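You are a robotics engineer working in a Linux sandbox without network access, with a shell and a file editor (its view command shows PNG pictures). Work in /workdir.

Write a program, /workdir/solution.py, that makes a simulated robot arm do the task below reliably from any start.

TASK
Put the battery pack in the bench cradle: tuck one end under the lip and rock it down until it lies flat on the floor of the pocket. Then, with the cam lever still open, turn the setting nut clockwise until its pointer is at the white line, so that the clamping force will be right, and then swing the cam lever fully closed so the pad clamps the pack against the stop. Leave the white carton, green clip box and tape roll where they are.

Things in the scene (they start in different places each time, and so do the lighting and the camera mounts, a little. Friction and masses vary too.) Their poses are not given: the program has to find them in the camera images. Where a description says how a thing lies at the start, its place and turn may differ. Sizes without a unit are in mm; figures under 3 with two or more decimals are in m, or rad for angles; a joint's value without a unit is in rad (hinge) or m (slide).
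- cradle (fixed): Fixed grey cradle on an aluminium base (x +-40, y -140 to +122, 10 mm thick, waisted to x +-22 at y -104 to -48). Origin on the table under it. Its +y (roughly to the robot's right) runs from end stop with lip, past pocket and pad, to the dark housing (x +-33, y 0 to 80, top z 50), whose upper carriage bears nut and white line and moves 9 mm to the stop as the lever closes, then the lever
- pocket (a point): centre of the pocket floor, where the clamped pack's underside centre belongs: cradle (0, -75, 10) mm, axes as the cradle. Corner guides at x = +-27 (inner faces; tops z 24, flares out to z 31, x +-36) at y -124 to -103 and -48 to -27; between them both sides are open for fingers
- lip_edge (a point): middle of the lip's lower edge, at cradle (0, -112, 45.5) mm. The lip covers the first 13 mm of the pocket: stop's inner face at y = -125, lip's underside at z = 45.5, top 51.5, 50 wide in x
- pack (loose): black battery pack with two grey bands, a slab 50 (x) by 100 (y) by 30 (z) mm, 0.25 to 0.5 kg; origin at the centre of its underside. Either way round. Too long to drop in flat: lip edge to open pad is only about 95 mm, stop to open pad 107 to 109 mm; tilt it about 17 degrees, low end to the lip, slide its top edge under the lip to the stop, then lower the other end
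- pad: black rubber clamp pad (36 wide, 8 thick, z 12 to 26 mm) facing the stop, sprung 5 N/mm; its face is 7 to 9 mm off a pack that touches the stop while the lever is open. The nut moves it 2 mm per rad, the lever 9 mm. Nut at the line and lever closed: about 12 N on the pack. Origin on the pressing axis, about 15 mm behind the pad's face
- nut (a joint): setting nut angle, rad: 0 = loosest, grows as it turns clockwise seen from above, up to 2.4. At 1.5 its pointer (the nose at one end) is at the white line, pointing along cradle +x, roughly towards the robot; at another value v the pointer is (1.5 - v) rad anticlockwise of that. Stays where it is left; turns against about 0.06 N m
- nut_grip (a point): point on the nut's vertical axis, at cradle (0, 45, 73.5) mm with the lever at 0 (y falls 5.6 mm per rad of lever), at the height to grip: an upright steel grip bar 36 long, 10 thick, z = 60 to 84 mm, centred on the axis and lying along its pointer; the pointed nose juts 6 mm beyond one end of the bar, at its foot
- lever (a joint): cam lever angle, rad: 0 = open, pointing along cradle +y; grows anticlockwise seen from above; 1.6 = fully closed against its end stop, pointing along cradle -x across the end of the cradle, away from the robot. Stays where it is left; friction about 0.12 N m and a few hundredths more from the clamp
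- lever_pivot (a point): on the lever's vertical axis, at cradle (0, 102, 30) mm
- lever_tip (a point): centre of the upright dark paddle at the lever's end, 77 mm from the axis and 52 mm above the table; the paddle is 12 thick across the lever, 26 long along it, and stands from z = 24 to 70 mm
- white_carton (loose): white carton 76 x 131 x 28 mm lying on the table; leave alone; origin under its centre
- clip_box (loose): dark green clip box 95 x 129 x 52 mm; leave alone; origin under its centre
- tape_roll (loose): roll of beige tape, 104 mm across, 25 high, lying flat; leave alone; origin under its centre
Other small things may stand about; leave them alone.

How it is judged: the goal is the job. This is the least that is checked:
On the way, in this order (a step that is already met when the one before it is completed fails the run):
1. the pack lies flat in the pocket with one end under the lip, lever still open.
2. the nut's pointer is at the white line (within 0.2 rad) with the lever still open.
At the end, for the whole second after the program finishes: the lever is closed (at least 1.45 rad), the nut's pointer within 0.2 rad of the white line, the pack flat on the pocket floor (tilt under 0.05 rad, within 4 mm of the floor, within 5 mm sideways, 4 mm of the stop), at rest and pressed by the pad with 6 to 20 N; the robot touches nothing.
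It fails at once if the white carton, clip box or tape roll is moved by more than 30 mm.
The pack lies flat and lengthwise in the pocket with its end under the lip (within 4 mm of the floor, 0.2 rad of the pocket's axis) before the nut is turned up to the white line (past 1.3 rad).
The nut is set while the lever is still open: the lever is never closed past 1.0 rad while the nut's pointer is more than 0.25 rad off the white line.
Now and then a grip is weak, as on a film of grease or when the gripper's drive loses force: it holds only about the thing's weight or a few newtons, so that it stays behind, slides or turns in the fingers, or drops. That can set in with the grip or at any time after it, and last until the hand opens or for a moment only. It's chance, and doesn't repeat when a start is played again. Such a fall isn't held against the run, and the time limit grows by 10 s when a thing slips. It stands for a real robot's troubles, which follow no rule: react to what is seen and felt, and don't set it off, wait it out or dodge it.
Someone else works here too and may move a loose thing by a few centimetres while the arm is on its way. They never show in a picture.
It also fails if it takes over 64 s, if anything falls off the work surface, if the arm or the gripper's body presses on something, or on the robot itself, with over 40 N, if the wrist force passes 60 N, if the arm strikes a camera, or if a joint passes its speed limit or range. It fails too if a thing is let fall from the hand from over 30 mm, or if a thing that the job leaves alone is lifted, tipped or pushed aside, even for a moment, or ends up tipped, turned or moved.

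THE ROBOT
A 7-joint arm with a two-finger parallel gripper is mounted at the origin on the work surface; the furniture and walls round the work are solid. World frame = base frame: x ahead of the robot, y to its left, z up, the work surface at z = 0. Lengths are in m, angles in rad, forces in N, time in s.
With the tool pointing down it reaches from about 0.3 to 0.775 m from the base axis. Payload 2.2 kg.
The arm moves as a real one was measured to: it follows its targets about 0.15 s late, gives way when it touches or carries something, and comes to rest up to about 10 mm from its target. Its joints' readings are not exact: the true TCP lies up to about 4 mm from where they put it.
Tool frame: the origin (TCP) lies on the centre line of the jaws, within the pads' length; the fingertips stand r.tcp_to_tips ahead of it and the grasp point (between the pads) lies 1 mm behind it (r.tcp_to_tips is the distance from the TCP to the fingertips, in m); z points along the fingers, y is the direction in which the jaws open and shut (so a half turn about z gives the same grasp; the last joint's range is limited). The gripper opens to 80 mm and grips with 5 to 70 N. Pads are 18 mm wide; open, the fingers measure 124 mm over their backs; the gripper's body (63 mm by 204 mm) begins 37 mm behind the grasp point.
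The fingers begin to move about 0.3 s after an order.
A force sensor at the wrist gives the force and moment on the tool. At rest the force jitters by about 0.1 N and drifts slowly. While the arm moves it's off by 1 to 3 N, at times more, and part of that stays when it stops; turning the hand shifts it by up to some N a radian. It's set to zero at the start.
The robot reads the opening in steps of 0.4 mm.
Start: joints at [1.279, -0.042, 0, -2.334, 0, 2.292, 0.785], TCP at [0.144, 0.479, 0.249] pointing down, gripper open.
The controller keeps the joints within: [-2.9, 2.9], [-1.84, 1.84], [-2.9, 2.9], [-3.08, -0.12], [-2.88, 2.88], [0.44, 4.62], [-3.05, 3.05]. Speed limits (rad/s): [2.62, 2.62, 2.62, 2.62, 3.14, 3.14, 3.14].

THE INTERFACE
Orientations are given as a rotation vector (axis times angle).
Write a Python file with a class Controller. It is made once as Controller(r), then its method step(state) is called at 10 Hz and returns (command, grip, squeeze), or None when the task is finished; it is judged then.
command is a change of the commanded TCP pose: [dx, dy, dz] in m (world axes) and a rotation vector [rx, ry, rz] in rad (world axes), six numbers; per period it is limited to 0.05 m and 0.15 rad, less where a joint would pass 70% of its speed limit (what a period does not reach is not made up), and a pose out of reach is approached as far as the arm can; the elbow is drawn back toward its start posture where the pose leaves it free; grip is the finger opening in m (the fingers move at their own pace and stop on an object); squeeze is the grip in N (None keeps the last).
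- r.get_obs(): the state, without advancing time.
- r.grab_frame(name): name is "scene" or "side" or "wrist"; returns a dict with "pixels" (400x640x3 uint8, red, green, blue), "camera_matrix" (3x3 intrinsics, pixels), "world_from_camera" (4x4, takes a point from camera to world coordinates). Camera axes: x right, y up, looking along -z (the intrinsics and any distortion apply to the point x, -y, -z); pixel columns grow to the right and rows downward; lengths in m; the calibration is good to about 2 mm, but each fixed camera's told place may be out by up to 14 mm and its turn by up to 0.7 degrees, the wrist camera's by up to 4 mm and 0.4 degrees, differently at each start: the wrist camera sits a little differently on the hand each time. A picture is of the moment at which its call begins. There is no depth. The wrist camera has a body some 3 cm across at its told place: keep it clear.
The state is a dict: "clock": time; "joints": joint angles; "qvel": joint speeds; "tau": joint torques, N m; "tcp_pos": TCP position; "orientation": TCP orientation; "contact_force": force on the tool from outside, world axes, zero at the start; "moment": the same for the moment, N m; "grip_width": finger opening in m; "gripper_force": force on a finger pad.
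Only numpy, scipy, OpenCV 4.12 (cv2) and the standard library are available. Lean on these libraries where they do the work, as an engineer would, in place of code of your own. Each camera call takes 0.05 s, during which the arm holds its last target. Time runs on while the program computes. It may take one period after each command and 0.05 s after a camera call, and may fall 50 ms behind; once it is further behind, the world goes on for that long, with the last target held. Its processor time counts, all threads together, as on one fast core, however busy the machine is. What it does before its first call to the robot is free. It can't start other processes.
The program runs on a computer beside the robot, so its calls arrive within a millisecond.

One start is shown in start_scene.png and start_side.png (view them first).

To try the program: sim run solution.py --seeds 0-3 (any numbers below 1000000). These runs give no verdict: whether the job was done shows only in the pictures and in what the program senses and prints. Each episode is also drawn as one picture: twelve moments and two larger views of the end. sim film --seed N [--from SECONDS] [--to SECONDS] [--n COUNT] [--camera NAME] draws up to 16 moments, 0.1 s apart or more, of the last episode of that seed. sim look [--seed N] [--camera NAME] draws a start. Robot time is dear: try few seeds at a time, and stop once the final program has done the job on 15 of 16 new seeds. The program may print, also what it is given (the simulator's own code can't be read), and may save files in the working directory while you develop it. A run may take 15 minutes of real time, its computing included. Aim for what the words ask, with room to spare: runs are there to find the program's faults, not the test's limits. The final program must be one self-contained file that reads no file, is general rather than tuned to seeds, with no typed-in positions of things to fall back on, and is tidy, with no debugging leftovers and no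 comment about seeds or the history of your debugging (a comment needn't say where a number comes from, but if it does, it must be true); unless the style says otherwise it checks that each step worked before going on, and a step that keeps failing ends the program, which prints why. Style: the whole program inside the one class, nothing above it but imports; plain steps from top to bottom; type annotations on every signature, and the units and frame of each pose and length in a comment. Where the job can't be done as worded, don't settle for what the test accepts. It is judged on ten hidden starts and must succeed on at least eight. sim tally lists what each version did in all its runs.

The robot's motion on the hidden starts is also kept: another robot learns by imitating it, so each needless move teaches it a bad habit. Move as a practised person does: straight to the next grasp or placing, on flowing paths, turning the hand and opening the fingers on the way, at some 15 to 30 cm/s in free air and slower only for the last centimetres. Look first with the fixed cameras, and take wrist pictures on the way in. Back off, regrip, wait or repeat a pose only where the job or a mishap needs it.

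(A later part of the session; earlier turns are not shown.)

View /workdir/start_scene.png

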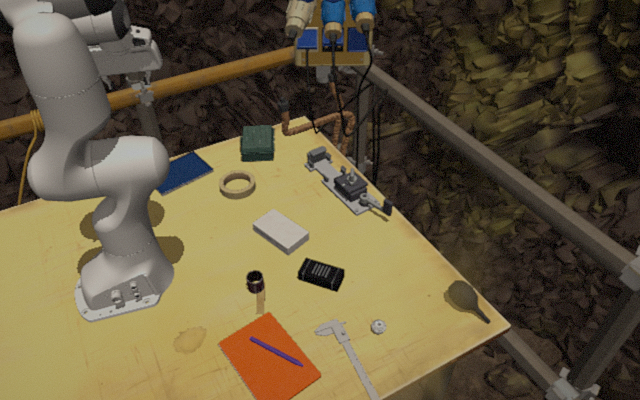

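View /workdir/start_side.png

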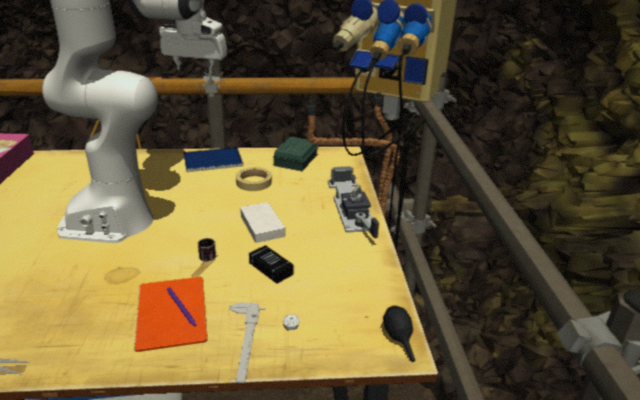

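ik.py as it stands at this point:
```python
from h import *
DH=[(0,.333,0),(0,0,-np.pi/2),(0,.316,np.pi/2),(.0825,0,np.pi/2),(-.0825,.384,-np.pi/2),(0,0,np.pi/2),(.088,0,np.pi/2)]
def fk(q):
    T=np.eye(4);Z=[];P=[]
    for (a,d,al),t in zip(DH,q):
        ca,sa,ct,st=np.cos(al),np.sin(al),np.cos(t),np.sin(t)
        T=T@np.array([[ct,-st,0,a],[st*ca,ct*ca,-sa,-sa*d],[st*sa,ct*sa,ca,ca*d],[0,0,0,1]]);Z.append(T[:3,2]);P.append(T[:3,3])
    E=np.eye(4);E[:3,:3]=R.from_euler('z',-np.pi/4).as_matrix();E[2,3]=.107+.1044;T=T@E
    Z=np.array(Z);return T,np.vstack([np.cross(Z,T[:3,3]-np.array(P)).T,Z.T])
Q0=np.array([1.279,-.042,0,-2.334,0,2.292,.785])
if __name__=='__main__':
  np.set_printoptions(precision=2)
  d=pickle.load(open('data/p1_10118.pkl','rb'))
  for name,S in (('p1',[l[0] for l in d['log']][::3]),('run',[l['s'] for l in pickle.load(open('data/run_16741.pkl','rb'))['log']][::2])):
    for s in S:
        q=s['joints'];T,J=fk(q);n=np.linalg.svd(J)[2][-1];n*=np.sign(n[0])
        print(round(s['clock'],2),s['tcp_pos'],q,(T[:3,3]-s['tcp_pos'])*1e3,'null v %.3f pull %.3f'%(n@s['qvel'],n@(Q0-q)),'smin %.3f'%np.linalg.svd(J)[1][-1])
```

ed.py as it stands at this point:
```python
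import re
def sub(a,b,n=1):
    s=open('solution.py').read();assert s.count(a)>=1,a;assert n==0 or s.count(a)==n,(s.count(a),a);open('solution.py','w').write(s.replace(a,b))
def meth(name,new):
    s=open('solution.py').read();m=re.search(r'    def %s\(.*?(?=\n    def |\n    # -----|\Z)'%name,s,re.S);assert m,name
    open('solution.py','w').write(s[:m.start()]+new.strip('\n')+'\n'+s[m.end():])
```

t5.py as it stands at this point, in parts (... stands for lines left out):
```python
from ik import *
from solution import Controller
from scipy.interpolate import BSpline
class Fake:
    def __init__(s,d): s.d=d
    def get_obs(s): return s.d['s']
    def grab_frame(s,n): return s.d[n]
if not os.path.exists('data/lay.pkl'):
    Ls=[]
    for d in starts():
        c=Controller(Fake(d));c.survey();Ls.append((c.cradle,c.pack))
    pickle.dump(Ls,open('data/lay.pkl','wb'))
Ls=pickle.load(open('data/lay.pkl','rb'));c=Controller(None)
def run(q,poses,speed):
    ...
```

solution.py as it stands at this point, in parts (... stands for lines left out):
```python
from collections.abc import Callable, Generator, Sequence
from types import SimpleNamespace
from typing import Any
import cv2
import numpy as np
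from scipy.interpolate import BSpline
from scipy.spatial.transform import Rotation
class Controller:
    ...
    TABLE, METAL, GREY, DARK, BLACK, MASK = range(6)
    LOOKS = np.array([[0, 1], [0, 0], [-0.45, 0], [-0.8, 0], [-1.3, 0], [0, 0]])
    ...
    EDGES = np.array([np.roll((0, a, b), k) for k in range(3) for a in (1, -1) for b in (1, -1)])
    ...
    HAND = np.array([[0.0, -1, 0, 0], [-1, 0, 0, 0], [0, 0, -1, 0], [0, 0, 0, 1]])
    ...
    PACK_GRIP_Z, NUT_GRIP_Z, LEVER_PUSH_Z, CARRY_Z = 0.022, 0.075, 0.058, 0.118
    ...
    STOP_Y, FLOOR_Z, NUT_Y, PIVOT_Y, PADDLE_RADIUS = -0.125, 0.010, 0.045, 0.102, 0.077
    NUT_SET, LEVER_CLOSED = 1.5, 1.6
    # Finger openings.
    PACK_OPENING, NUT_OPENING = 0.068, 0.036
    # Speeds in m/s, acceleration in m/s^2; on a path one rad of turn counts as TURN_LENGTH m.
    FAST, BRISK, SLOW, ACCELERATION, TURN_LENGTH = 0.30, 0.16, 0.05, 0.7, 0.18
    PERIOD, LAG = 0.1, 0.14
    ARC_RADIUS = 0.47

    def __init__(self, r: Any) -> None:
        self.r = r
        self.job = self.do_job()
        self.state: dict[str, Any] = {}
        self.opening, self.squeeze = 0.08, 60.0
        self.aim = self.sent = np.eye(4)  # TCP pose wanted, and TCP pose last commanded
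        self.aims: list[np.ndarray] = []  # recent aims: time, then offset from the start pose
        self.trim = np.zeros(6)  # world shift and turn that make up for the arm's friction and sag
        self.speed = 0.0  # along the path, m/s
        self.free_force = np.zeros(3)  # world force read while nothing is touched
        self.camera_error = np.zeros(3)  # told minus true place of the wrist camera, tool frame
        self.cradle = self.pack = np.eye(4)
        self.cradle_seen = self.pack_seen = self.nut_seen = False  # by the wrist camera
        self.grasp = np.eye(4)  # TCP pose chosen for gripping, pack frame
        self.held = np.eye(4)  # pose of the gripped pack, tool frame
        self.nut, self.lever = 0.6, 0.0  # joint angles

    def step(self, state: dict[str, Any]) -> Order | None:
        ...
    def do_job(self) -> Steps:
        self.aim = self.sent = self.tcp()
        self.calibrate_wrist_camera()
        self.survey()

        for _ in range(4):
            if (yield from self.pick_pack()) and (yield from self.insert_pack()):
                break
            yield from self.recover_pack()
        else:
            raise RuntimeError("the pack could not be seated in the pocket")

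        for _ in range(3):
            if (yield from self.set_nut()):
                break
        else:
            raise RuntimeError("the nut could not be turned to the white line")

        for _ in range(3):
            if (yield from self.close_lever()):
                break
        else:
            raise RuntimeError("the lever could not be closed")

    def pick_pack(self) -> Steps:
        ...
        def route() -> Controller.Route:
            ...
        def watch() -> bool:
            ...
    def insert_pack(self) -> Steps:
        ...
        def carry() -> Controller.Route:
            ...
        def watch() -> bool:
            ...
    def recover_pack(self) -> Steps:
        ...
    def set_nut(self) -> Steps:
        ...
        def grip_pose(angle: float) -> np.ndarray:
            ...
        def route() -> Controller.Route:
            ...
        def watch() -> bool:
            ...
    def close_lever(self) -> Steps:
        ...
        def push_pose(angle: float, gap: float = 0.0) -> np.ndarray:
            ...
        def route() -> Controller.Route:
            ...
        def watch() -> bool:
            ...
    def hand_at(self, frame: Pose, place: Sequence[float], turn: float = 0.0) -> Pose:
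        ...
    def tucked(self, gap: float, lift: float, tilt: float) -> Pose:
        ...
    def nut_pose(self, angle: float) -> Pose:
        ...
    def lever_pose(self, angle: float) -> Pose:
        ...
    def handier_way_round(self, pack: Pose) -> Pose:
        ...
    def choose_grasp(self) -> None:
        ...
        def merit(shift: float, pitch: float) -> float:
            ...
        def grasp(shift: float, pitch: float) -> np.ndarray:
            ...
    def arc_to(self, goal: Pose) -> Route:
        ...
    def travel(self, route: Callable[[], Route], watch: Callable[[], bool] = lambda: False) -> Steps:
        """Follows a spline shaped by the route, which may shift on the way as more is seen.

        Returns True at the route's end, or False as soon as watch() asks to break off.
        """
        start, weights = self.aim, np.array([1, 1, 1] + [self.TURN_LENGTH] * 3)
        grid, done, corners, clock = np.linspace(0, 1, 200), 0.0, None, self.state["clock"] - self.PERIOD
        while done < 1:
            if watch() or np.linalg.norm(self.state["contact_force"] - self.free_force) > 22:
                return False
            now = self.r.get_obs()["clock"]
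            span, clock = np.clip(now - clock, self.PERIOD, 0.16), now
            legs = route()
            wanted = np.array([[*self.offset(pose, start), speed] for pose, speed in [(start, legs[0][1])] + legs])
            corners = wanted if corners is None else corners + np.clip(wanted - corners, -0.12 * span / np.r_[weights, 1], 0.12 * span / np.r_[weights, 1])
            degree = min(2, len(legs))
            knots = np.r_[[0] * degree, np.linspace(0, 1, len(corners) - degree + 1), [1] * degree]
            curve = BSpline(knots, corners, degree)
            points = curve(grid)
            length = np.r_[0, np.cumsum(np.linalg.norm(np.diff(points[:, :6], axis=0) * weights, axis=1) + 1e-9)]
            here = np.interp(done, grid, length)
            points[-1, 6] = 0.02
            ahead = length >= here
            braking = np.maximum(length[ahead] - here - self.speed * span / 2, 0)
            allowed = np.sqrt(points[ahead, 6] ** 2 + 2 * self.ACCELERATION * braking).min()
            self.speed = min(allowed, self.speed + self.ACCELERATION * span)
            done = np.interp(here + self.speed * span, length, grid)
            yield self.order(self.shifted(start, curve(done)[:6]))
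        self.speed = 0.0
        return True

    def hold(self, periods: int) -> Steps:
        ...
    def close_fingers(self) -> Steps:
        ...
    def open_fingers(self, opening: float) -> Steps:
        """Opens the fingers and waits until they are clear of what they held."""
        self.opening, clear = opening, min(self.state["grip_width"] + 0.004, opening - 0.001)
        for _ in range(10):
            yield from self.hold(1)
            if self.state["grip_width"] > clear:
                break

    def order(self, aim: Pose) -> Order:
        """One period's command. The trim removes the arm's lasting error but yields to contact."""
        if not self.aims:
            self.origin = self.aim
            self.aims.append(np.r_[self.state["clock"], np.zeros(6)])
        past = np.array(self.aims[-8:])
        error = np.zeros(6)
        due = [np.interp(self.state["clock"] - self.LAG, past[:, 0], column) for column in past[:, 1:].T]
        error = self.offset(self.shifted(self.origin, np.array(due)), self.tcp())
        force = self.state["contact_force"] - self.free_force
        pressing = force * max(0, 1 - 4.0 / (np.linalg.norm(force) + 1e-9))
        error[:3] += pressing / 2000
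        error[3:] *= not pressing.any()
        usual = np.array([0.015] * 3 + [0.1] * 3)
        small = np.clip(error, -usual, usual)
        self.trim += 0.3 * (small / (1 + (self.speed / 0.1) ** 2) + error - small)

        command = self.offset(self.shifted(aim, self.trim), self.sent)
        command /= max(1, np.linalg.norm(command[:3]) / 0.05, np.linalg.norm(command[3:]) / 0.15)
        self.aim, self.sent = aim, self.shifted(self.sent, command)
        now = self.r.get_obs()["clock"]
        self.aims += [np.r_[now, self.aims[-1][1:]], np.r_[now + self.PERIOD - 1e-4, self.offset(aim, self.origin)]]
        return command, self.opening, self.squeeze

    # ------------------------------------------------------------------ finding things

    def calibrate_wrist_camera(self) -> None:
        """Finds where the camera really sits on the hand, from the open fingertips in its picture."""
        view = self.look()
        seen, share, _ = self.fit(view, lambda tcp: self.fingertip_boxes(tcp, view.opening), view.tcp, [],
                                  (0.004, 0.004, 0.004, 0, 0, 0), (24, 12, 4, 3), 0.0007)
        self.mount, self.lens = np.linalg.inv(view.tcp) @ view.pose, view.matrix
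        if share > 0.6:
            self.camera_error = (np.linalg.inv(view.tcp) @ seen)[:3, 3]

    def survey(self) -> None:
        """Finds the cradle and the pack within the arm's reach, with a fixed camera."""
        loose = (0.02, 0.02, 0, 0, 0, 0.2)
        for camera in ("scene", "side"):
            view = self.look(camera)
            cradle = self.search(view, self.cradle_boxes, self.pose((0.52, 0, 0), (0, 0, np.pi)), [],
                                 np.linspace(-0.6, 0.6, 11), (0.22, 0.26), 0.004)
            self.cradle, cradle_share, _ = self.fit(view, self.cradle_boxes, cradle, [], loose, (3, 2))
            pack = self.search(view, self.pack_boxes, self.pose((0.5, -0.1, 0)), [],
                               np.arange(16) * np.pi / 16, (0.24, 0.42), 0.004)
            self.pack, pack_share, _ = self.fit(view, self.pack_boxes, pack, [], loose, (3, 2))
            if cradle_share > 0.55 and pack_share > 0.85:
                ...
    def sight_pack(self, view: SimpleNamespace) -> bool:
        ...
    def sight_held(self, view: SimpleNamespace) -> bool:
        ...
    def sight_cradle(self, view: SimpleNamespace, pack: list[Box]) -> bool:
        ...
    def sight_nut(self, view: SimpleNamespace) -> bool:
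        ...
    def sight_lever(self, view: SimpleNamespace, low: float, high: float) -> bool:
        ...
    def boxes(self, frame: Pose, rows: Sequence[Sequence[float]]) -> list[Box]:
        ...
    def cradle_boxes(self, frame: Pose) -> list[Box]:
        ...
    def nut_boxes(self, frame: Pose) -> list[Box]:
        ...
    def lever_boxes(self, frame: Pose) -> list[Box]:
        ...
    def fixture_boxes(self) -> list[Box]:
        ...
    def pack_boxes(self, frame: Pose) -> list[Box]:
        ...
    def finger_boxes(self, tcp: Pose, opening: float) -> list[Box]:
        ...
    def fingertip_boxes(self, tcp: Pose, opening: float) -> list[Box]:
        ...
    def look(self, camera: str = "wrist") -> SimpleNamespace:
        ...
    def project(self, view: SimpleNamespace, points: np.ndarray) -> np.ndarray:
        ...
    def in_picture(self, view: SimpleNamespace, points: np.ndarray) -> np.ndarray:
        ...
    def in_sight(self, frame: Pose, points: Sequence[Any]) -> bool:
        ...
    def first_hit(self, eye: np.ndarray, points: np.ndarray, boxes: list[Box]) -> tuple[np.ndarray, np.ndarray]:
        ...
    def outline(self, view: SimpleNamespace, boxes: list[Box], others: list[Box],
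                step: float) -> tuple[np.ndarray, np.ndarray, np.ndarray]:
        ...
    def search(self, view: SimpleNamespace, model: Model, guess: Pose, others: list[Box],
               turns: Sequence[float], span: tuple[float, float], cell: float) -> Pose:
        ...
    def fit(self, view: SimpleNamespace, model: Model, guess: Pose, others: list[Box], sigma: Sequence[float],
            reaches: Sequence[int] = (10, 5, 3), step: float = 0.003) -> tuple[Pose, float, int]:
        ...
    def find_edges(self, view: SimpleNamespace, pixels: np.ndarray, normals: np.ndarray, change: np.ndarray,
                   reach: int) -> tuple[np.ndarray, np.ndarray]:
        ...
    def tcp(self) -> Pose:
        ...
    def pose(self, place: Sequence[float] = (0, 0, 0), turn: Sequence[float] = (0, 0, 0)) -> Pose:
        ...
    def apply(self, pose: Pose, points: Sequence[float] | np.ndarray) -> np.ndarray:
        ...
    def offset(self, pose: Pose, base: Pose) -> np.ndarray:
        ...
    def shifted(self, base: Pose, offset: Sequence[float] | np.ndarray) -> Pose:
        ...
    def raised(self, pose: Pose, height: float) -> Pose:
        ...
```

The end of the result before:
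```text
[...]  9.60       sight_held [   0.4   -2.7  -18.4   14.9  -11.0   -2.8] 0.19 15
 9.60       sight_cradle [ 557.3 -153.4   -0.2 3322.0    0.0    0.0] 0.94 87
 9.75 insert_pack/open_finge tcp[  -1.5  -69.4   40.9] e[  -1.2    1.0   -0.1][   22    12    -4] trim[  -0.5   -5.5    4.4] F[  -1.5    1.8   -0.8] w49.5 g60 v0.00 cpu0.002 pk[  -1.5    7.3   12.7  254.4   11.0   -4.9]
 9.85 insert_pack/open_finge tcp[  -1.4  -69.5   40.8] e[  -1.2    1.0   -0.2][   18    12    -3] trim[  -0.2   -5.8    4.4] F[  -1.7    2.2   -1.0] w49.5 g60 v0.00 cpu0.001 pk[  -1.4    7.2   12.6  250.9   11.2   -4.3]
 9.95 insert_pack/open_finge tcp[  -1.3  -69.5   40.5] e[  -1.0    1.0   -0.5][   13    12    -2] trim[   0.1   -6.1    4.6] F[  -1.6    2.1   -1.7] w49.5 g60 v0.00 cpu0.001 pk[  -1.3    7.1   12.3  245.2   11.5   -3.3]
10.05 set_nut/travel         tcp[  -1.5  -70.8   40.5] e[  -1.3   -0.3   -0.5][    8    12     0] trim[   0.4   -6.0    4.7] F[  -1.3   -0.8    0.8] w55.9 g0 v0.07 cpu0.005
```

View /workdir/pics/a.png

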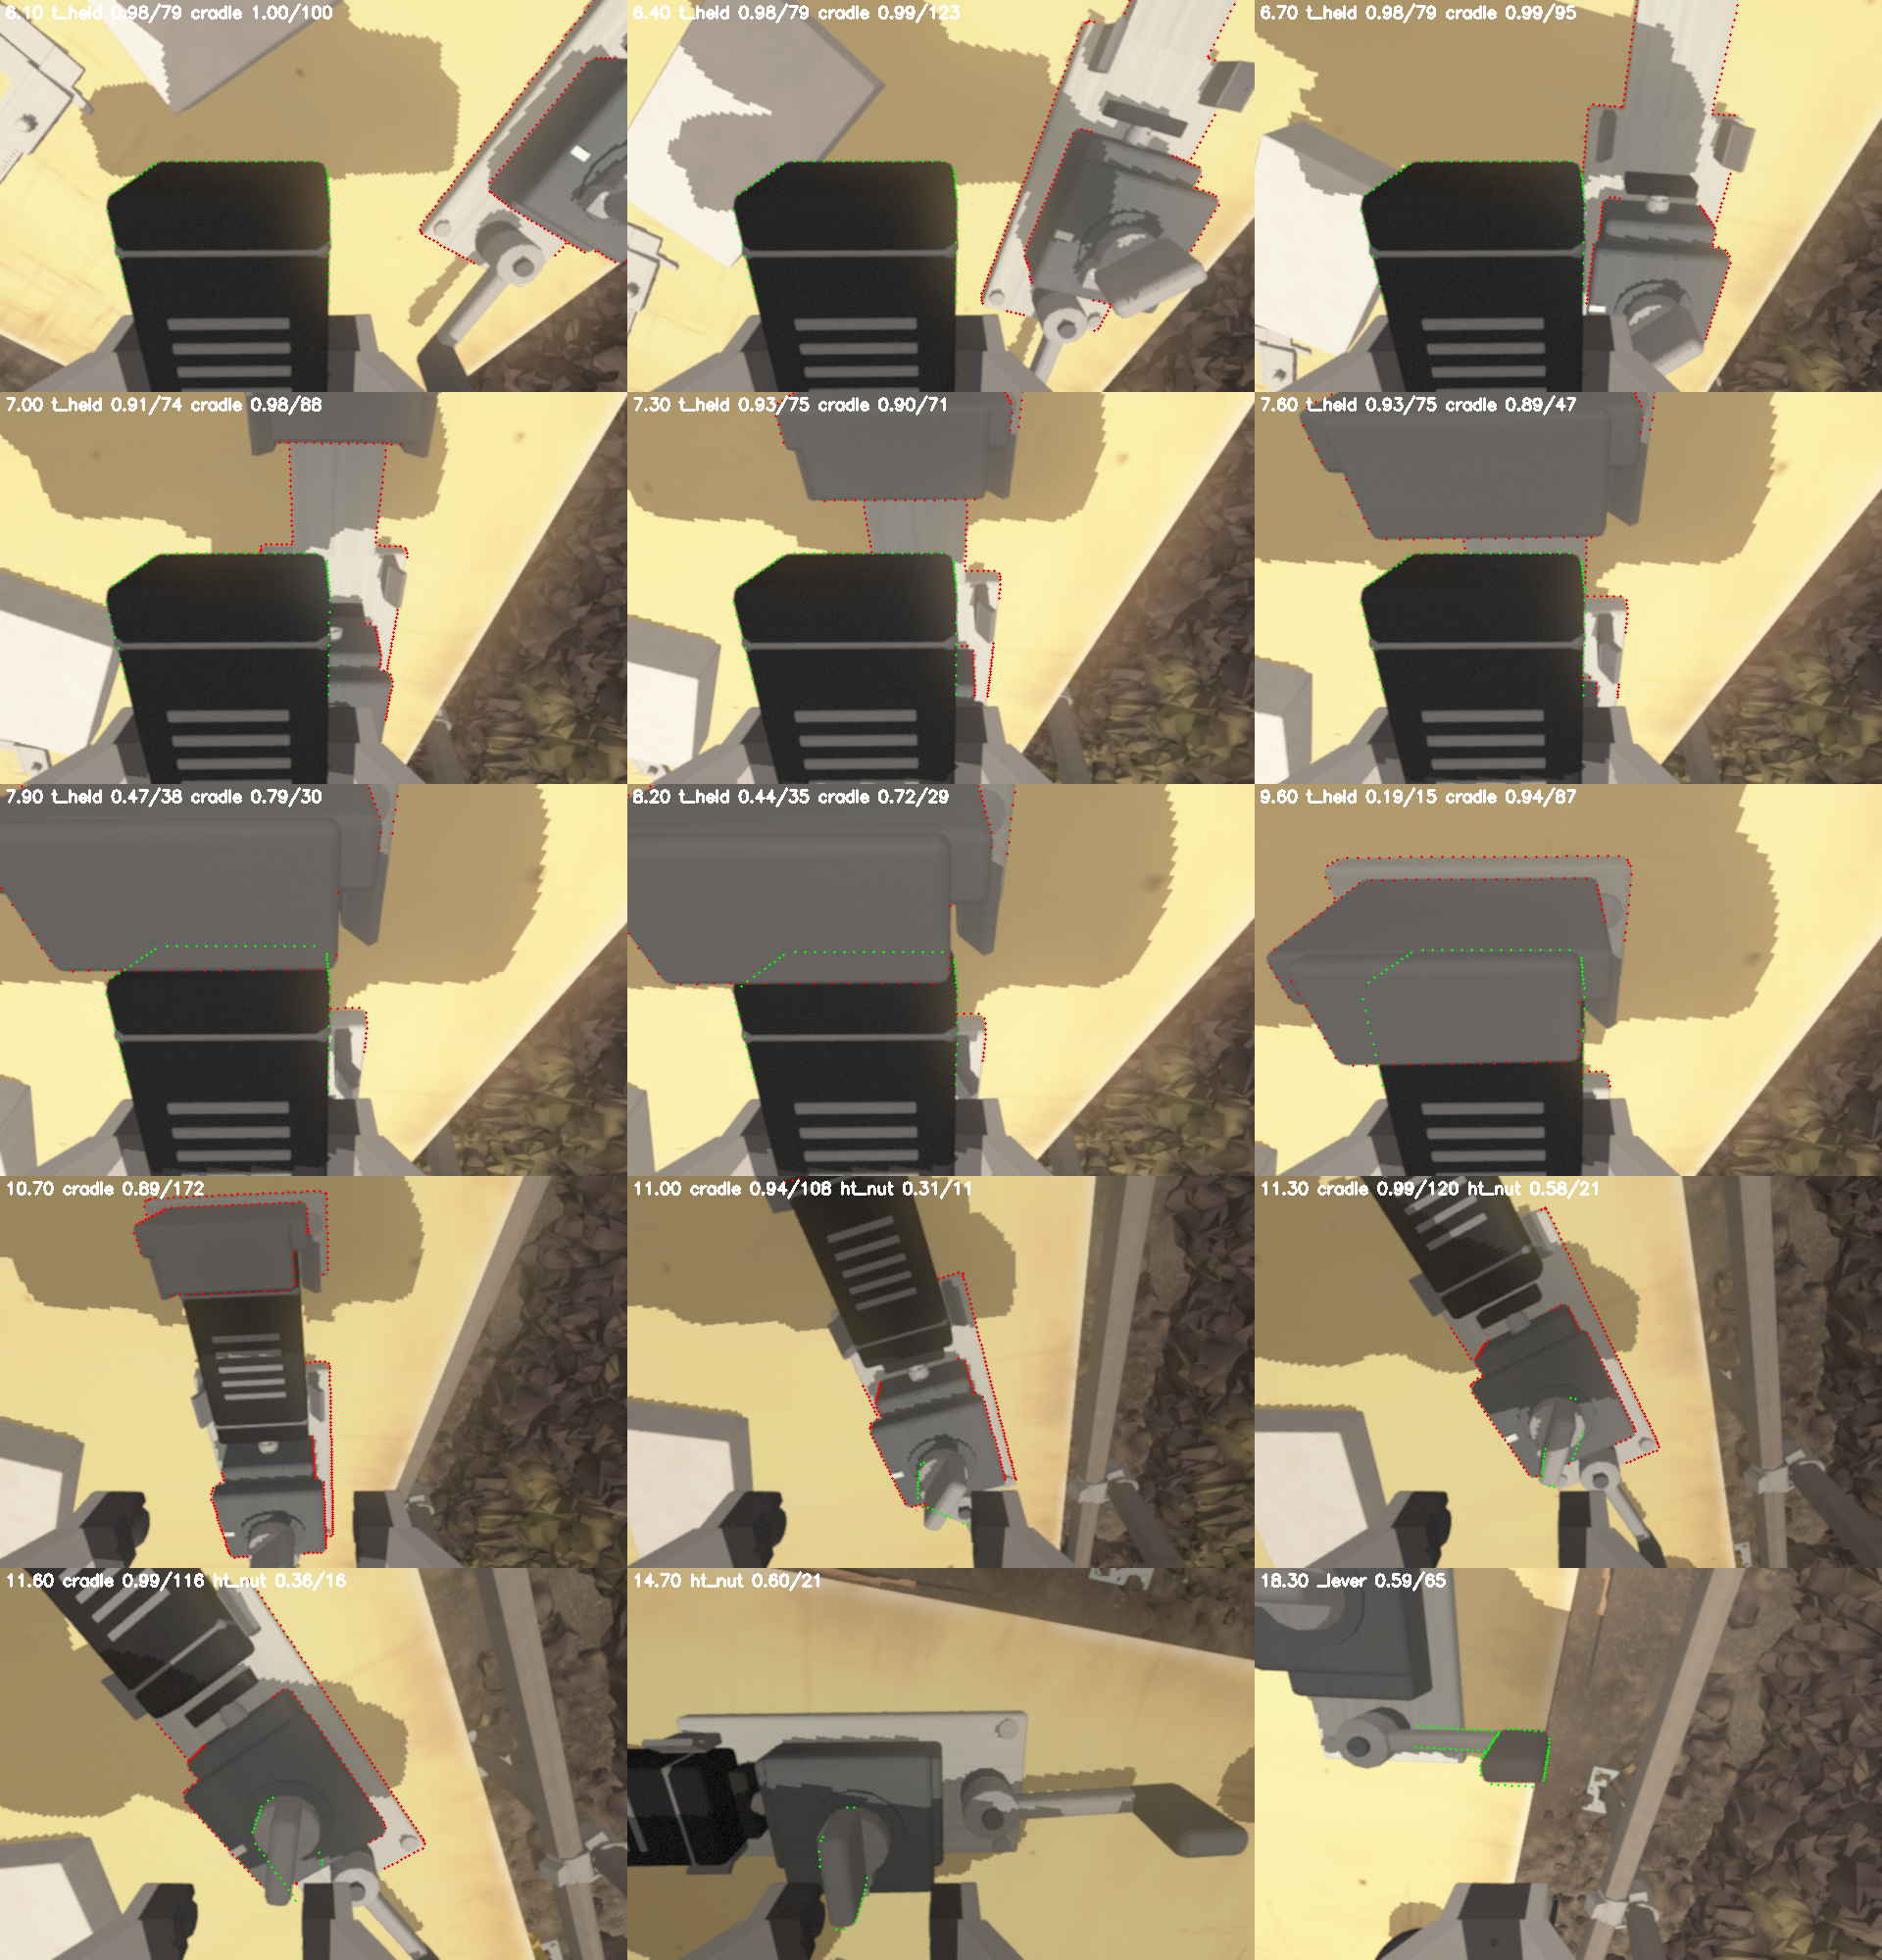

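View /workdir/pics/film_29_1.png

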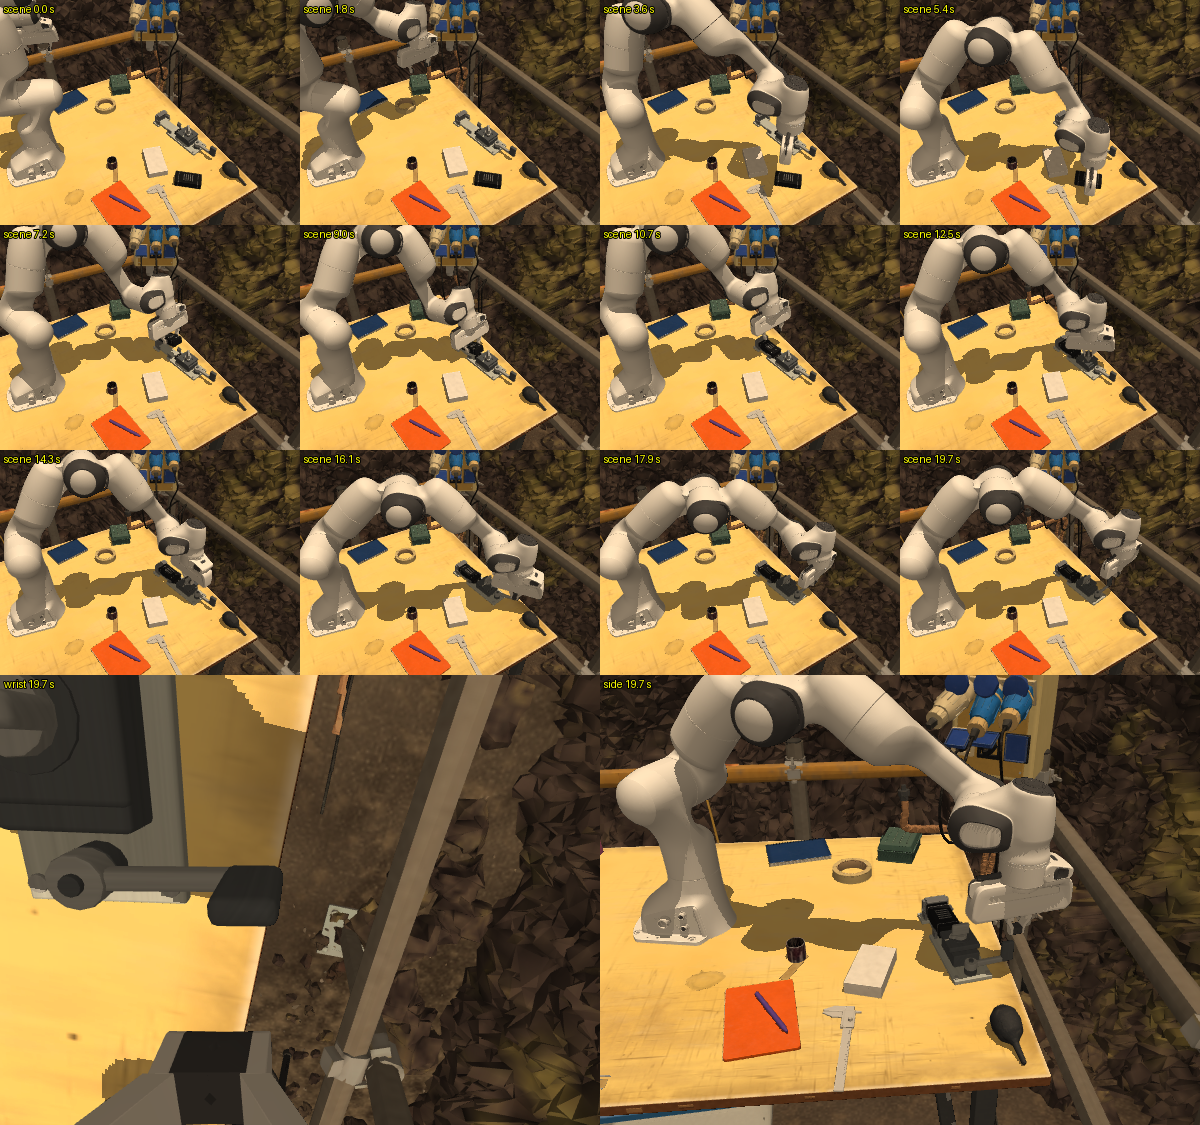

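```bash
cd /workdir; cat > id1.py <<'E'
from ik import *
from solution import Controller
from scipy.optimize import least_squares
c=Controller(None)
def load():
    out=[]
    d=pickle.load(open('data/p1_10118.pkl','rb'));L=d['log']
    t=np.array([l[0]['clock'] for l in L]);out.append(dict(t=t,S=[l[0] for l in L],sent=[c.pose(l[1],l[2]) for l in L]))
    d=pickle.load(open('data/run_16741.pkl','rb'));L=d['log']
    t=np.array([l['s']['clock'] for l in L]);out.append(dict(t=t,S=[l['s'] for l in L],sent=[c.shifted(l['aim'],l['trim']) for l in L]))
    return out
def ik(D,w,pre=True):
    q=Q0.copy();Q=[]
    off=c.offset(fk(Q0)[0],tcp(D['S'][0]))
    for G in D['sent']:
        T,J=fk(q);Ji=np.linalg.pinv(J);q=q+(np.eye(7)-Ji@J)@(w*(Q0-q))
        for it in range(3):
            T,J=fk(q);q=q+np.linalg.pinv(J)@c.offset(G,T)
        Q.append(q)
    return np.array(Q)
if __name__=='__main__':
    Ds=load()
    def res(w):
        r=[]
        for D in Ds:
            Q=ik(D,w);q=np.array([s['joints'] for s in D['S']]);v=np.array([s['qvel'] for s in D['S']])
            r.append((Q[:-1]-q[1:]-.13*v[1:])[:,[0,2,4]].ravel())
        return np.concatenate(r)
    s=least_squares(res,np.array([0,0,.07,0,0,0,0]),diff_step=None,x_scale=.01,max_nfev=8);print(s.x,np.std(s.fun))
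    for k in(.04,.05,.06,.08,.1):print(k,np.std(res(np.eye(7)[2]*k)))
    D=Ds[0];Q=ik(D,s.x)
    for i in range(25,len(Q)-1,2):print(round(D['t'][i+1],2),((Q[i]-D['S'][i+1]['joints'])*1e3).round(0),(D['S'][i+1]['qvel']*1e3).round(0))
E
python3 id1.py
```

```text
[ 0.0016 -0.0302  0.0586 -0.8462  0.2369  0.8465  0.0061] 0.0228304236836934
0.04 0.2082237754200157
0.05 0.14715099503368947
0.06 0.09734595564295943
0.08 0.04077346320375491
0.1 0.06212390466609443
2.85 [ -46.   82.    2.   81.   63.  -18. -116.] [-294.  332.   -3.  338.  220.    3. -532.]
3.05 [-43.  62.  21.  67.  48. -29. -79.] [-291.  281.   78.  277.  165.    0. -386.]
3.25 [-31.  32.  23.  42.  29. -34. -44.] [-227.  154.  168.  156.   51.   -1. -141.]
3.45 [-22.  13.  19.  24.  19. -32. -28.] [-161.   14.  176.   26.    1.  -14.   -1.]
3.65 [-20.  11.  15.  22.  13. -30. -23.] [-150.   -1.  151.    8.    1.    0.    0.]
3.85 [-16.   9.  13.  21.   7. -30. -19.] [-141.   -0.  142.    2.   -1.    3.   -2.]
4.05 [-13.   8.  10.  19.   2. -29. -15.] [-132.    2.  131.    5.    1.   -1.    1.]
4.3 [ -7.  30.  10.  19.   8.  -7. -12.] [-97.   9. 114.   4.  -2.   2.   1.]
4.5 [-5. 68. 16. 23. 27. 43. -7.] [-83. 194. 171.  -0.   1.  30.   3.]
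4.7 [-6. 81. 19. 34. 40. 59. -0.] [-68. 369. 189.  39.  79. 299.  16.]
4.9 [-9. 66. 18. 36. 35. 46.  3.] [-66. 360. 170.  99.  63. 253.  45.]
5.1 [-12.  32.  13.  24.  25.  25.   2.] [-70. 222. 120.  93.   9. 128.  45.]
5.3 [-14.   9.  11.  11.  14.  16.   4.] [-79.   4.  66.  27.  -1.   1.   6.]
5.5 [-14.   8.  13.   7.   5.  16.  10.] [-66.   1.  65.   2.   0.   2.  12.]
5.7 [-16.   8.  14.   7.  -4.  17.  14.] [-57.  -2.  61.   1.   0.   1.   8.]
5.9 [-17.   7.  16.   6. -12.  17.  18.] [-54.  -0.  55.   3.   2.  -2.   4.]
6.15 [-33.   5.  13.   3. -17.  18.  -1.] [-71.   1.  17.   0.   0.  -3.  -2.]
6.35 [-55.   3.  13.   0. -15.  19. -47.] [-246.   -1.    1.    0.  -18.   -0. -146.]
6.55 [-55.   6.  11.   5. -12.  18. -60.] [-334.    1.    3.    0.   -1.    1. -312.]
6.75 [-45.  12.  12.  15. -12.  13. -50.] [-283.   -0.   -2.   18.    1.   -0. -284.]
6.95 [-29.  16.  19.  17. -16.  11. -23.] [-153.    2.    1.   18.    0.    1. -162.]
7.15 [-24.  15.  24.  15. -24.  11.  -5.] [-25.  -1.  56.   1.  -1.   0.   1.]
7.35 [-30.  15.  25.  15. -27.  12.  -0.] [-34.   1.  37.   3. -20.   0.  -1.]
7.55 [-30.  14.  27.  14. -29.  12.   4.] [-48.  -0.  43.   1. -23.   1.   0.]
7.75 [-30.  14.  27.  14. -30.  12.   8.] [-39.   1.  41.   3. -18.  -3.   1.]
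8.0 [-17.  14.  17.  13. -25.  12.  83.] [ -6.   2.   4.   1.   2.  -0. 110.]
8.2 [ 13.  14.  -8.  11. -10.  13. 194.] [  2.  -1.   8.  -0.   1.   2. 730.]
8.4 [ 50.  14. -42.   9.  13.  12. 265.] [ 103.    0.  -41.   -0.    2.    0. 1238.]
8.6 [ 63.  14. -56.   7.  34.  12. 295.] [ 222.    9. -167.   -2.   72.   -2. 1440.]
8.8 [ 62.  14. -55.   5.  37.  11. 298.] [ 228.   13. -174.    0.  102.   -1. 1465.]
9.0 [ 51.  12. -47.   4.  34.  11. 256.] [ 186.   12. -140.    1.   75.    1. 1333.]
9.2 [ 33.  11. -31.   3.  27.  11. 169.] [101.   6. -67.  -0.  33.   1. 953.]
9.4 [ 11.   9. -12.   3.  16.  12.  61.] [ -1.  -4.   0.   1.  -0.  -1. 371.]
9.6 [-5.  7.  4.  3.  6. 13. 32.] [ 1.  1. -1. -2. -1. -0. 75.]
9.8 [-20.   6.  18.   3.  -4.  13.  30.] [-5.  0. 11.  2. -1. -2. 24.]
10.0 [-25.   5.  23.   2. -13.  14.  32.] [-65.  -1.  65.   3.   1.  -3.  15.]
10.25 [-22.   3.  16.   0. -20.  15.  41.] [-60.   1.  46.   1.  -5.   1.  17.]
10.45 [-29.  -5.   5. -10. -15.  17.  69.] [-107.   -1.   -1.   -6.   -7.    1.  142.]
10.65 [-22. -16. -15. -22.  -5.  19.  96.] [-214.   -0.  -15.  -23.    1.   -1.  283.]
10.85 [-15. -24. -26. -27.   7.  19. 112.] [-186.  -13. -112.  -32.   -1.    1.  394.]
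11.05 [-14. -22. -28. -23.  20.  15. 113.] [-191.  -40. -127.  -39.    1.    0.  455.]
11.25 [-12. -15. -24. -14.  30.   9. 102.] [-193.  -17. -101.   -8.    2.   -1.  442.]
11.45 [ -8. -12. -18.  -7.  34.   3.  79.] [-173.   -6.  -45.   -2.   -1.   -1.  367.]
11.65 [ -2. -10.  -6.  -3.  28.   1.  45.] [-105.   -6.   -1.   -1.   -0.    3.  226.]
11.85 [ -9. -11.   9.  -4.  18.   2.  24.] [-36.  -5.  47.   2.   0.   2.  84.]
12.05 [-14. -12.  11.  -4.   8.   3.  19.] [-75.  -5.  83.   1.   1.   2.  26.]
12.25 [-12. -12.   9.  -4.  -1.   3.  23.] [-89.  -7.  80.  -1.   2.  -1.   8.]
```

```bash
cd /workdir; cat > id2.py <<'E'
from id1 import *
def mass(q):
    T=np.eye(4);Z=[];P=[];M=np.eye(7)*.1
    m=[4.97,.65,3.23,3.59,1.23,1.67,1.7];com=[(0,0,-.05),(0,-.03,0),(.028,.039,-.066),(-.053,.104,.027),(-.012,.041,-.038),(.06,-.014,-.01),(0,0,.12)];I=[.01,.02,.025,.022,.025,.004,.008]
    for i,((a,d,al),t) in enumerate(zip(DH,q)):
        ca,sa,ct,st=np.cos(al),np.sin(al),np.cos(t),np.sin(t)
        T=T@np.array([[ct,-st,0,a],[st*ca,ct*ca,-sa,-sa*d],[st*sa,ct*sa,ca,ca*d],[0,0,0,1]]);Z.append(T[:3,2]);P.append(T[:3,3])
        Jv=np.cross(Z,c.apply(T,com[i])-np.array(P));M[:i+1,:i+1]+=m[i]*Jv@Jv.T+I[i]*np.array(Z)@np.array(Z).T
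    return M
dt=.005
def prep(D):
    t=D['t'];D['q']=np.array([s['joints'] for s in D['S']]);D['v']=np.array([s['qvel'] for s in D['S']])
    D['J']=np.array([fk(q)[1] for q in D['q']]);D['M']=np.array([mass(q) for q in D['q']]);D['Q']={}
def sim(D,X):
    # X: (B,P) batch of parameters
    B=len(X);Kq=np.exp(X[:,:7]);Kx=np.exp(X[:,[7,7,7,8,8,8]]);Dq=np.exp(X[:,9:16]);Dx=np.exp(X[:,[16,16,16,17,17,17]]);f=X[:,18:25];delay=X[:,25];ramp=X[:,26];k=X[:,27];ms=X[:,28]
    for kk in set(k):
        if kk not in D['Q']: D['Q'][kk]=np.vstack([D['q'][0],ik(D,np.eye(7)[2]*kk)])
    Q=np.array([D['Q'][kk] for kk in k]);dQ=np.diff(Q,axis=1)[:,:-1];t=D['t'];issue=t[1:]-.1
    q=np.tile(D['q'][0],(B,1));v=q*0;out=[q.copy()];now=t[0];e=np.eye(7)
    for i in range(len(t)-1):
        J=(D['J'][i]+D['J'][i+1])/2;M=(D['M'][i]+D['M'][i+1])/2*ms[:,None,None]
        K=Kq[:,:,None]*e+np.einsum('ai,ba,aj->bij',J,Kx,J);C=Dq[:,:,None]*e+np.einsum('ai,ba,aj->bij',J,Dx,J);A=M+dt*C
        lo=max(0,i-3)
        for n in range(int(round((t[i+1]-t[i])/dt))):
            now+=dt;u=np.clip((now-issue[lo:i+1]-delay[:,None])/ramp[:,None],0,1);qc=Q[:,lo]+(u[:,:,None]*dQ[:,lo:i+1]).sum(1)
            b=(M@v[...,None]+dt*K@(qc-q)[...,None])[...,0]
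            for it in range(2):
                for j in range(7):
                    r=b[:,j]-(A[:,j]*v).sum(1)+A[:,j,j]*v[:,j];v[:,j]=(r-np.clip(r,-f[:,j]*dt,f[:,j]*dt))/A[:,j,j]
            q=q+v*dt
        out.append(q)
    return np.array(out).transpose(1,0,2)
def resid(X):
    r=[]
    for D in Ds:
        e=sim(D,X)-D['q'];x=np.einsum('tij,btj->bti',D['J'],e)*[1e3,1e3,1e3,200,200,200];ok=D['ok']
        r+=[x[:,ok].reshape(len(X),-1),(e[:,ok]*60).reshape(len(X),-1)]
    return np.hstack(r+[(X-x0)[:,:18]*2])
x0=np.r_[np.log([40,30,50,25,35,25,10,750,15,4,6,5,5,3,2,1,37,2]),[.8,1,.8,1,.8,.4,.5],.0,.1,.085,1]
if __name__=='__main__':
    Ds=load()
    for D in Ds: prep(D);D['ok']=np.ones(len(D['t']),bool)
    t=Ds[1]['t'];Ds[1]['ok']=(t<5)|((t>10.4)&(t<12.4))|((t>14.7)&(t<15.6))
    h=np.r_[[.03]*18,[.03]*7,.003,.003,.002,.05];x=x0.copy();lam=.02
    for it in range(12):
        r=resid(np.vstack([x,x+np.diag(h)]));Jr=(r[1:]-r[0]).T;w=1/np.sqrt(1+r[0]**2)
        H=Jr.T*w@Jr;cand=np.array([x-h*np.linalg.solve(H+l*np.diag(np.diag(H))+1e-6*np.eye(len(h)),Jr.T@(w*r[0])) for l in(1e-4,1e-3,.01,.1,1)]);cand[:,26]=cand[:,26].clip(.005)
        cs=np.sqrt(1+resid(cand)**2).mean(1);x=cand[cs.argmin()];print(it,np.sqrt(1+r[0]**2).mean(),cs.min(),np.std(r[0]),flush=True)
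    print(np.exp(x[:18]),x[18:]);np.save('data/x.npy',x)
    for D in Ds:
        e=sim(D,x[None])[0]-D['q'];print(np.einsum('tij,tj->ti',D['J'],e)[D['ok']].std(0)*1e3)
E
time python3 id2.py
```

```text
0 2.8781564388755734 1.5476136268567435 4.4509100567512645
1 1.5476136268567435 1.3770641793372376 1.4314845995031587
2 1.3770641793372376 1.2900535859931475 1.095694952793836
3 1.2900535859931475 1.276547970561197 0.9388900760014224
4 1.276547970561197 1.2750084732060296 0.9173733493906456
5 1.2750084732060296 1.2744838336251179 0.9142348074318978
6 1.2744838336251179 1.2743230477459928 0.9131524389885936
7 1.2743230477459928 1.274204620137078 0.91270554517994
8 1.274204620137078 1.2740685439649073 0.9123938094907542
9 1.2740685439649073 1.273752497153879 0.9120641740796108
10 1.273752497153879 1.2735320875381855 0.9115274052988621
11 1.2735320875381855 1.2734721209554982 0.9113371756380001
[ 29.2671  26.1951  50.5078  59.8322  50.8659  40.9523  10.7938 292.1982   5.668    6.8964   4.9752   6.976   11.7755   5.3273   4.5515   1.2327  12.7187   1.1618] [0.4279 0.6081 0.6441 1.1603 0.9762 1.2727 0.3099 0.0982 0.0063 0.0809 0.5651]
[0.7426 0.9372 0.5786 2.6666 2.0544 5.236 ]
[1.0001 1.6271 0.8839 3.0238 3.3226 3.1287]

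real	1m48.001s
user	1m47.749s
sys	0m0.200s
```

```bash
cd /workdir; cat > e2.py <<'E'
from ed import *
meth('order','''
    def order(self, aim: Pose) -> Order:
        """One period's command: the aim, plus the offsets that the arm's friction, load and lasting error call for."""
        tcp, joints = self.tcp(), self.state["joints"]
        jacobian = self.jacobian(joints)
        inverse = np.linalg.pinv(jacobian)
        give = jacobian @ np.linalg.inv(np.diag(self.JOINT_STIFFNESS) + jacobian.T * self.TOOL_STIFFNESS @ jacobian)

        force = self.state["contact_force"] - self.free_force
        pressing = force * max(0, 1 - 4.0 / (np.linalg.norm(force) + 1e-9))
        yielding = np.r_[pressing / 2000, 0, 0, 0]

        elbow_drift = (np.eye(7) - inverse @ jacobian)[2] * -0.15 * joints[2]
        to_go = inverse @ (self.offset(aim, tcp) + yielding) + elbow_drift
        friction = give @ (self.JOINT_FRICTION * np.tanh(to_go / self.P[0]) * self.P[1])
        sag = give @ jacobian[2] * self.load
        pace = inverse @ self.offset(aim, self.aim) / self.span
        drag = give @ (self.P[4] * np.array([6.9, 5, 7, 11.8, 5.3, 4.5, 1.2]) * pace)

        times, aims = zip(*self.aims)
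        lagging = np.array([self.offset(pose, tcp) for pose in aims])
        error = np.array([np.interp(self.state["clock"] - self.P[3], times, column) for column in lagging.T]) + yielding
        error[3:] *= not pressing.any()
        usual = np.array([0.02] * 3 + [0.12] * 3)
        small = np.clip(error, -usual, usual)
        self.trim += self.P[2] * small / (1 + (self.speed / self.P[5]) ** 2) + 0.3 * (error - small)

        command = self.offset(self.shifted(aim, self.trim + friction + sag + drag), self.sent)
        command /= max(1, np.linalg.norm(command[:3]) / 0.05, np.linalg.norm(command[3:]) / 0.15)
        self.aim, self.sent = aim, self.shifted(self.sent, command)
        self.aims = self.aims[-3:] + [(self.r.get_obs()["clock"] + self.PERIOD, aim)]
        return command, self.opening, self.squeeze

    def jacobian(self, joints: np.ndarray) -> np.ndarray:
        """The TCP's world velocity and turn rate per joint speed (6x7)."""
        link, axes, origins = np.eye(4), [], []
        for (along, twist, rise), angle in zip(self.LINKS, joints):
            link = link @ self.pose((along, 0, 0), (twist * np.pi / 2, 0, 0)) @ self.pose((0, 0, rise), (0, 0, angle))
            axes.append(link[:3, 2])
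            origins.append(link[:3, 3])
        return np.hstack([np.cross(axes, self.state["tcp_pos"] - origins), axes]).T
''')
sub("    ARC_RADIUS = 0.47\n","""    ARC_RADIUS = 0.47
    P = [0.003, 0.9, 0.15, 0.14, 0, 0.05]
    # The arm's links: length (m), twist (quarter turns), rise (m).
    LINKS = ((0, 0, 0.333), (0, -1, 0), (0, 1, 0.316), (0.0825, 1, 0), (-0.0825, -1, 0.384), (0, 1, 0), (0.088, 1, 0))
    # Fitted to free moves of the arm: N m/rad, N/m and N m/rad, N m.
    JOINT_STIFFNESS = np.array([29, 26, 50, 60, 51, 41, 11])
    TOOL_STIFFNESS = np.array([290, 290, 290, 5.7, 5.7, 5.7])
    JOINT_FRICTION = np.array([0.43, 0.61, 0.64, 1.16, 0.98, 1.27, 0.31])
""")
sub("        self.aims: list[np.ndarray] = []  # recent aims: time, then offset from the start pose\n","        self.aims: list[tuple[float, np.ndarray]] = []  # the last few aims, each with the time it was due\n        self.load, self.span = 0.0, 0.1\n")
sub("        self.aim = self.sent = self.tcp()\n","        self.aim = self.sent = self.tcp()\n        self.aims = [(self.state[\"clock\"], self.aim)]\n")
sub("            legs = route()\n","            legs, self.span = route(), span\n")
E
python3 e2.py; cat > bench.py <<'E'
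from id2 import *
import sys
x=np.load('data/x.npy')
class Arm:
    def __init__(s,x):
        s.x=x;s.q=Q0.copy();s.v=np.zeros(7);s.qc=Q0.copy();s.G=fk(Q0)[0];s.t=0;s.H=[(-1,Q0.copy())];s.F=np.zeros(3)
    def get_obs(s):
        T=fk(s.q)[0];return dict(clock=s.t,joints=s.q.copy(),tcp_pos=T[:3,3],orientation=R.from_matrix(T[:3,:3]).as_rotvec(),contact_force=s.F.copy(),grip_width=.05)
    def run(s,T):
        x=s.x;J=fk(s.q)[1];M=mass(s.q)*x[28];K=np.diag(np.exp(x[:7]))+J.T*np.exp(x[[7,7,7,8,8,8]])@J;A=M+dt*(np.diag(np.exp(x[9:16]))+J.T*np.exp(x[[16,16,16,17,17,17]])@J);f=(x[18:25]*dt).tolist();Al=A.tolist()
        for n in range(int(round(T/dt))):
            s.t+=dt;qc=[h[1] for h in s.H[-4:] if h[0]+.1<=s.t+1e-9][-1]
            b=(M@s.v+dt*(K@(qc-s.q)+J[:3].T@s.F)).tolist();v=s.v.tolist()
            for it in range(2):
                for j in range(7):
                    r=b[j]-sum(a*u for a,u in zip(Al[j],v))+Al[j][j]*v[j];v[j]=(r-max(-f[j],min(f[j],r)))/Al[j][j]
            s.v=np.array(v);s.q=s.q+s.v*dt
    def cmd(s,d):
        s.G=c.shifted(s.G,d);q=s.qc;J=fk(q)[1];q=q+(np.eye(7)-np.linalg.pinv(J)@J)[2]*-q[2]*s.x[27]
        for it in range(2):
            T,J=fk(q);q=q+np.linalg.pinv(J)@c.offset(s.G,T)
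        s.qc=q;s.H.append((s.t,q));s.run(.1)
Ls=pickle.load(open('data/lay.pkl','rb'))
def episode(P,i,pert=0,show=False):
    rg=np.random.default_rng(i);xx=x.copy();xx[18:25]*=1+pert*rg.normal(size=7);xx[:9]+=pert*rg.normal(size=9)
    a=Arm(xx);k=Controller(a);k.P=P;k.cradle,k.pack=Ls[i];k.pack=k.handier_way_round(k.pack);k.choose_grasp();k.held=np.linalg.inv(k.grasp)
    k.state=a.get_obs();k.aim=k.sent=k.tcp();k.aims=[(0,k.aim)];out=[]
    def drive(g,pic=False):
        log=[]
        for o in g:
            a.cmd(o[0]);k.state=a.get_obs();log.append(k.tcp())
        return log
    def pic(): a.run(.05);return False
    g=k.pack@k.grasp;arc=k.arc_to(g)
    L=drive(k.travel(lambda:[*arc,(k.raised(g,.16),.3),(k.raised(g,.06),.16),(k.raised(g,.02),.09),(g,.05)],lambda:np.linalg.norm(k.tcp()[:3,3]-g[:3,3])<.3 and pic()))+drive(k.hold(5))
    e=np.array([c.offset(T,g) for T in L])*1e3;e1=np.linalg.norm(e[e[:,2]<25,:2],axis=1).max();e2=np.linalg.norm(e[-1,:3])
    if show: print(e[-14:].round(1))
    a.F=np.array([0,0,-3.7]);k.load=3.3;k.free_force=a.F;s=k.aim
    L=drive(k.travel(lambda:[(k.raised(s,.03),.16),(k.raised(s,.096),.3),(k.hand_at(k.cradle,(.09,.02,.118)),.3),(k.tucked(.021,.068,.33),.16),(k.tucked(.021,.03,.35),.08),(k.tucked(.02,.004,.35),.04)],pic));n=len(L)
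    L+=drive(k.hold(2));m=len(L)
    L+=drive(k.travel(lambda:[(k.tucked(.012,.001,.31),.04),(k.tucked(.0005,.001,.26),.03),(k.tucked(.0005,.0005,.2),.05),(k.tucked(.0005,-.0005,0),.04)]))+drive(k.hold(3))
    Z=np.array([np.linalg.inv(k.cradle)@T@k.held for T in L]);toe=np.array([c.apply(z,(0,-.05,.03)) for z in Z])*1e3+(0,125,0);heel=np.array([c.apply(z,(0,-.05,0)) for z in Z])*1e3
    if show: print(np.c_[toe[:,:2],heel[:,2]-10,Z[:,2,1],Z[:,1,0]][n-8:].round(2))
    return e1,e2,abs(toe[m:,0]).max(),abs(toe[m-1,1]-20),abs(heel[m-1,2]-14),abs(heel[m+5:,2]-11).max(),abs(toe[-8:,1]-.5).max(),abs(Z[m:,1,0]).max()*1e3,abs(Z[-1,2,1])*1e3
def ev(P): 
    o=np.array([episode(P,i,.1) for i in range(0,24,3)]);return P,o.mean(0).round(1),o.max(0).round(1)
if __name__=='__main__':
    from multiprocessing import Pool
    Ps=eval(sys.argv[1])
    with Pool(4) as p:
        for r in p.map(ev,Ps): print(*r)
E
time python3 bench.py "[[.003,0,.3,.14,0,.1],[.003,.9,.15,.14,0,.05],[.003,1,.15,.14,0,.05],[.001,.9,.15,.14,0,.05],[.006,1,.15,.14,0,.05],[.003,.9,0,.14,0,.05],[.003,.9,.15,.11,.5,.05],[.003,.9,.15,.08,1,.05],[.003,.9,.3,.14,0,.1],[.003,.9,.3,.11,.5,.1],[.003,.7,.3,.14,0,.1],[.003,.9,.3,.17,0,.1]]"
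```

```text
[0.003, 0, 0.3, 0.14, 0, 0.1] [ 3.7  4.   8.3 10.6  2.3  5.7  3.9 82.8  9.4] [  6.4   4.7  41.   78.7   4.7  29.    5.1 552.8  16.7]
[0.003, 0.9, 0.15, 0.14, 0, 0.05] [ 3.5  1.2  6.8 10.4  2.3  4.6  3.4 88.6  3.6] [  4.4   1.8  37.3  78.9   8.7  19.6   4.1 578.2   7.7]
[0.003, 1, 0.15, 0.14, 0, 0.05] [ 3.   1.2  6.8 10.5  2.5  4.6  3.5 88.9  3.4] [  4.1   2.2  37.4  78.8   9.3  19.8   4.1 580.    7.8]
[0.001, 0.9, 0.15, 0.14, 0, 0.05] [ 3.5  1.3  6.7 10.4  2.4  4.8  3.4 88.5  4.2] [  4.5   1.9  37.3  78.9   8.8  19.7   4.  578.7   7.7]
[0.006, 1, 0.15, 0.14, 0, 0.05] [ 3.   1.3  7.  10.5  2.4  4.3  3.5 89.2  2.9] [  4.    1.9  37.4  78.9   9.2  19.7   4.1 579.5   7.9]
[0.003, 0.9, 0, 0.14, 0, 0.05] [  3.8   1.3   7.9  10.9   2.7   5.4   5.1 106.7  16.2] [  4.4   2.2  36.6  80.3  13.3  22.4  12.7 606.8 107. ]
[0.003, 0.9, 0.15, 0.11, 0.5, 0.05] [ 1.6  1.2  7.4 11.5  3.   5.   3.5 97.4  2.5] [  2.    2.3  39.7  81.   13.7  26.6   4.1 620.2  10.4]
[0.003, 0.9, 0.15, 0.08, 1, 0.05] [  1.7   1.8   8.7  12.7   3.2   6.3   4.5 107.7   3.1] [  2.3   2.7  44.4  80.8  17.5  34.8   5.7 658.9   8. ]
[0.003, 0.9, 0.3, 0.14, 0, 0.1] [ 2.9  2.9  7.8 10.4  2.4  6.   4.2 78.1  4.9] [  4.    3.9  44.1  75.4   6.6  33.8   5.3 571.9   7.7]
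[0.003, 0.9, 0.3, 0.11, 0.5, 0.1] [ 2.3  2.5  7.4 10.7  2.6  6.8  3.8 83.1  1.7] [  2.7   3.5  47.3  78.1   9.4  41.1   4.9 607.1   5.7]
[0.003, 0.7, 0.3, 0.14, 0, 0.1] [ 3.   2.9  8.4 10.1  2.5  5.7  4.1 78.8  5.5] [  4.5   4.   44.   75.7   5.7  33.1   5.2 568.    8.5]
[0.003, 0.9, 0.3, 0.17, 0, 0.1] [ 4.9  1.8  6.7 10.   1.   5.   3.8 71.6  1. ] [  6.9   3.3  37.   75.4   2.4  26.8   5.1 522.1   1.8]

real	0m26.293s
user	1m28.652s
sys	0m0.340s
```

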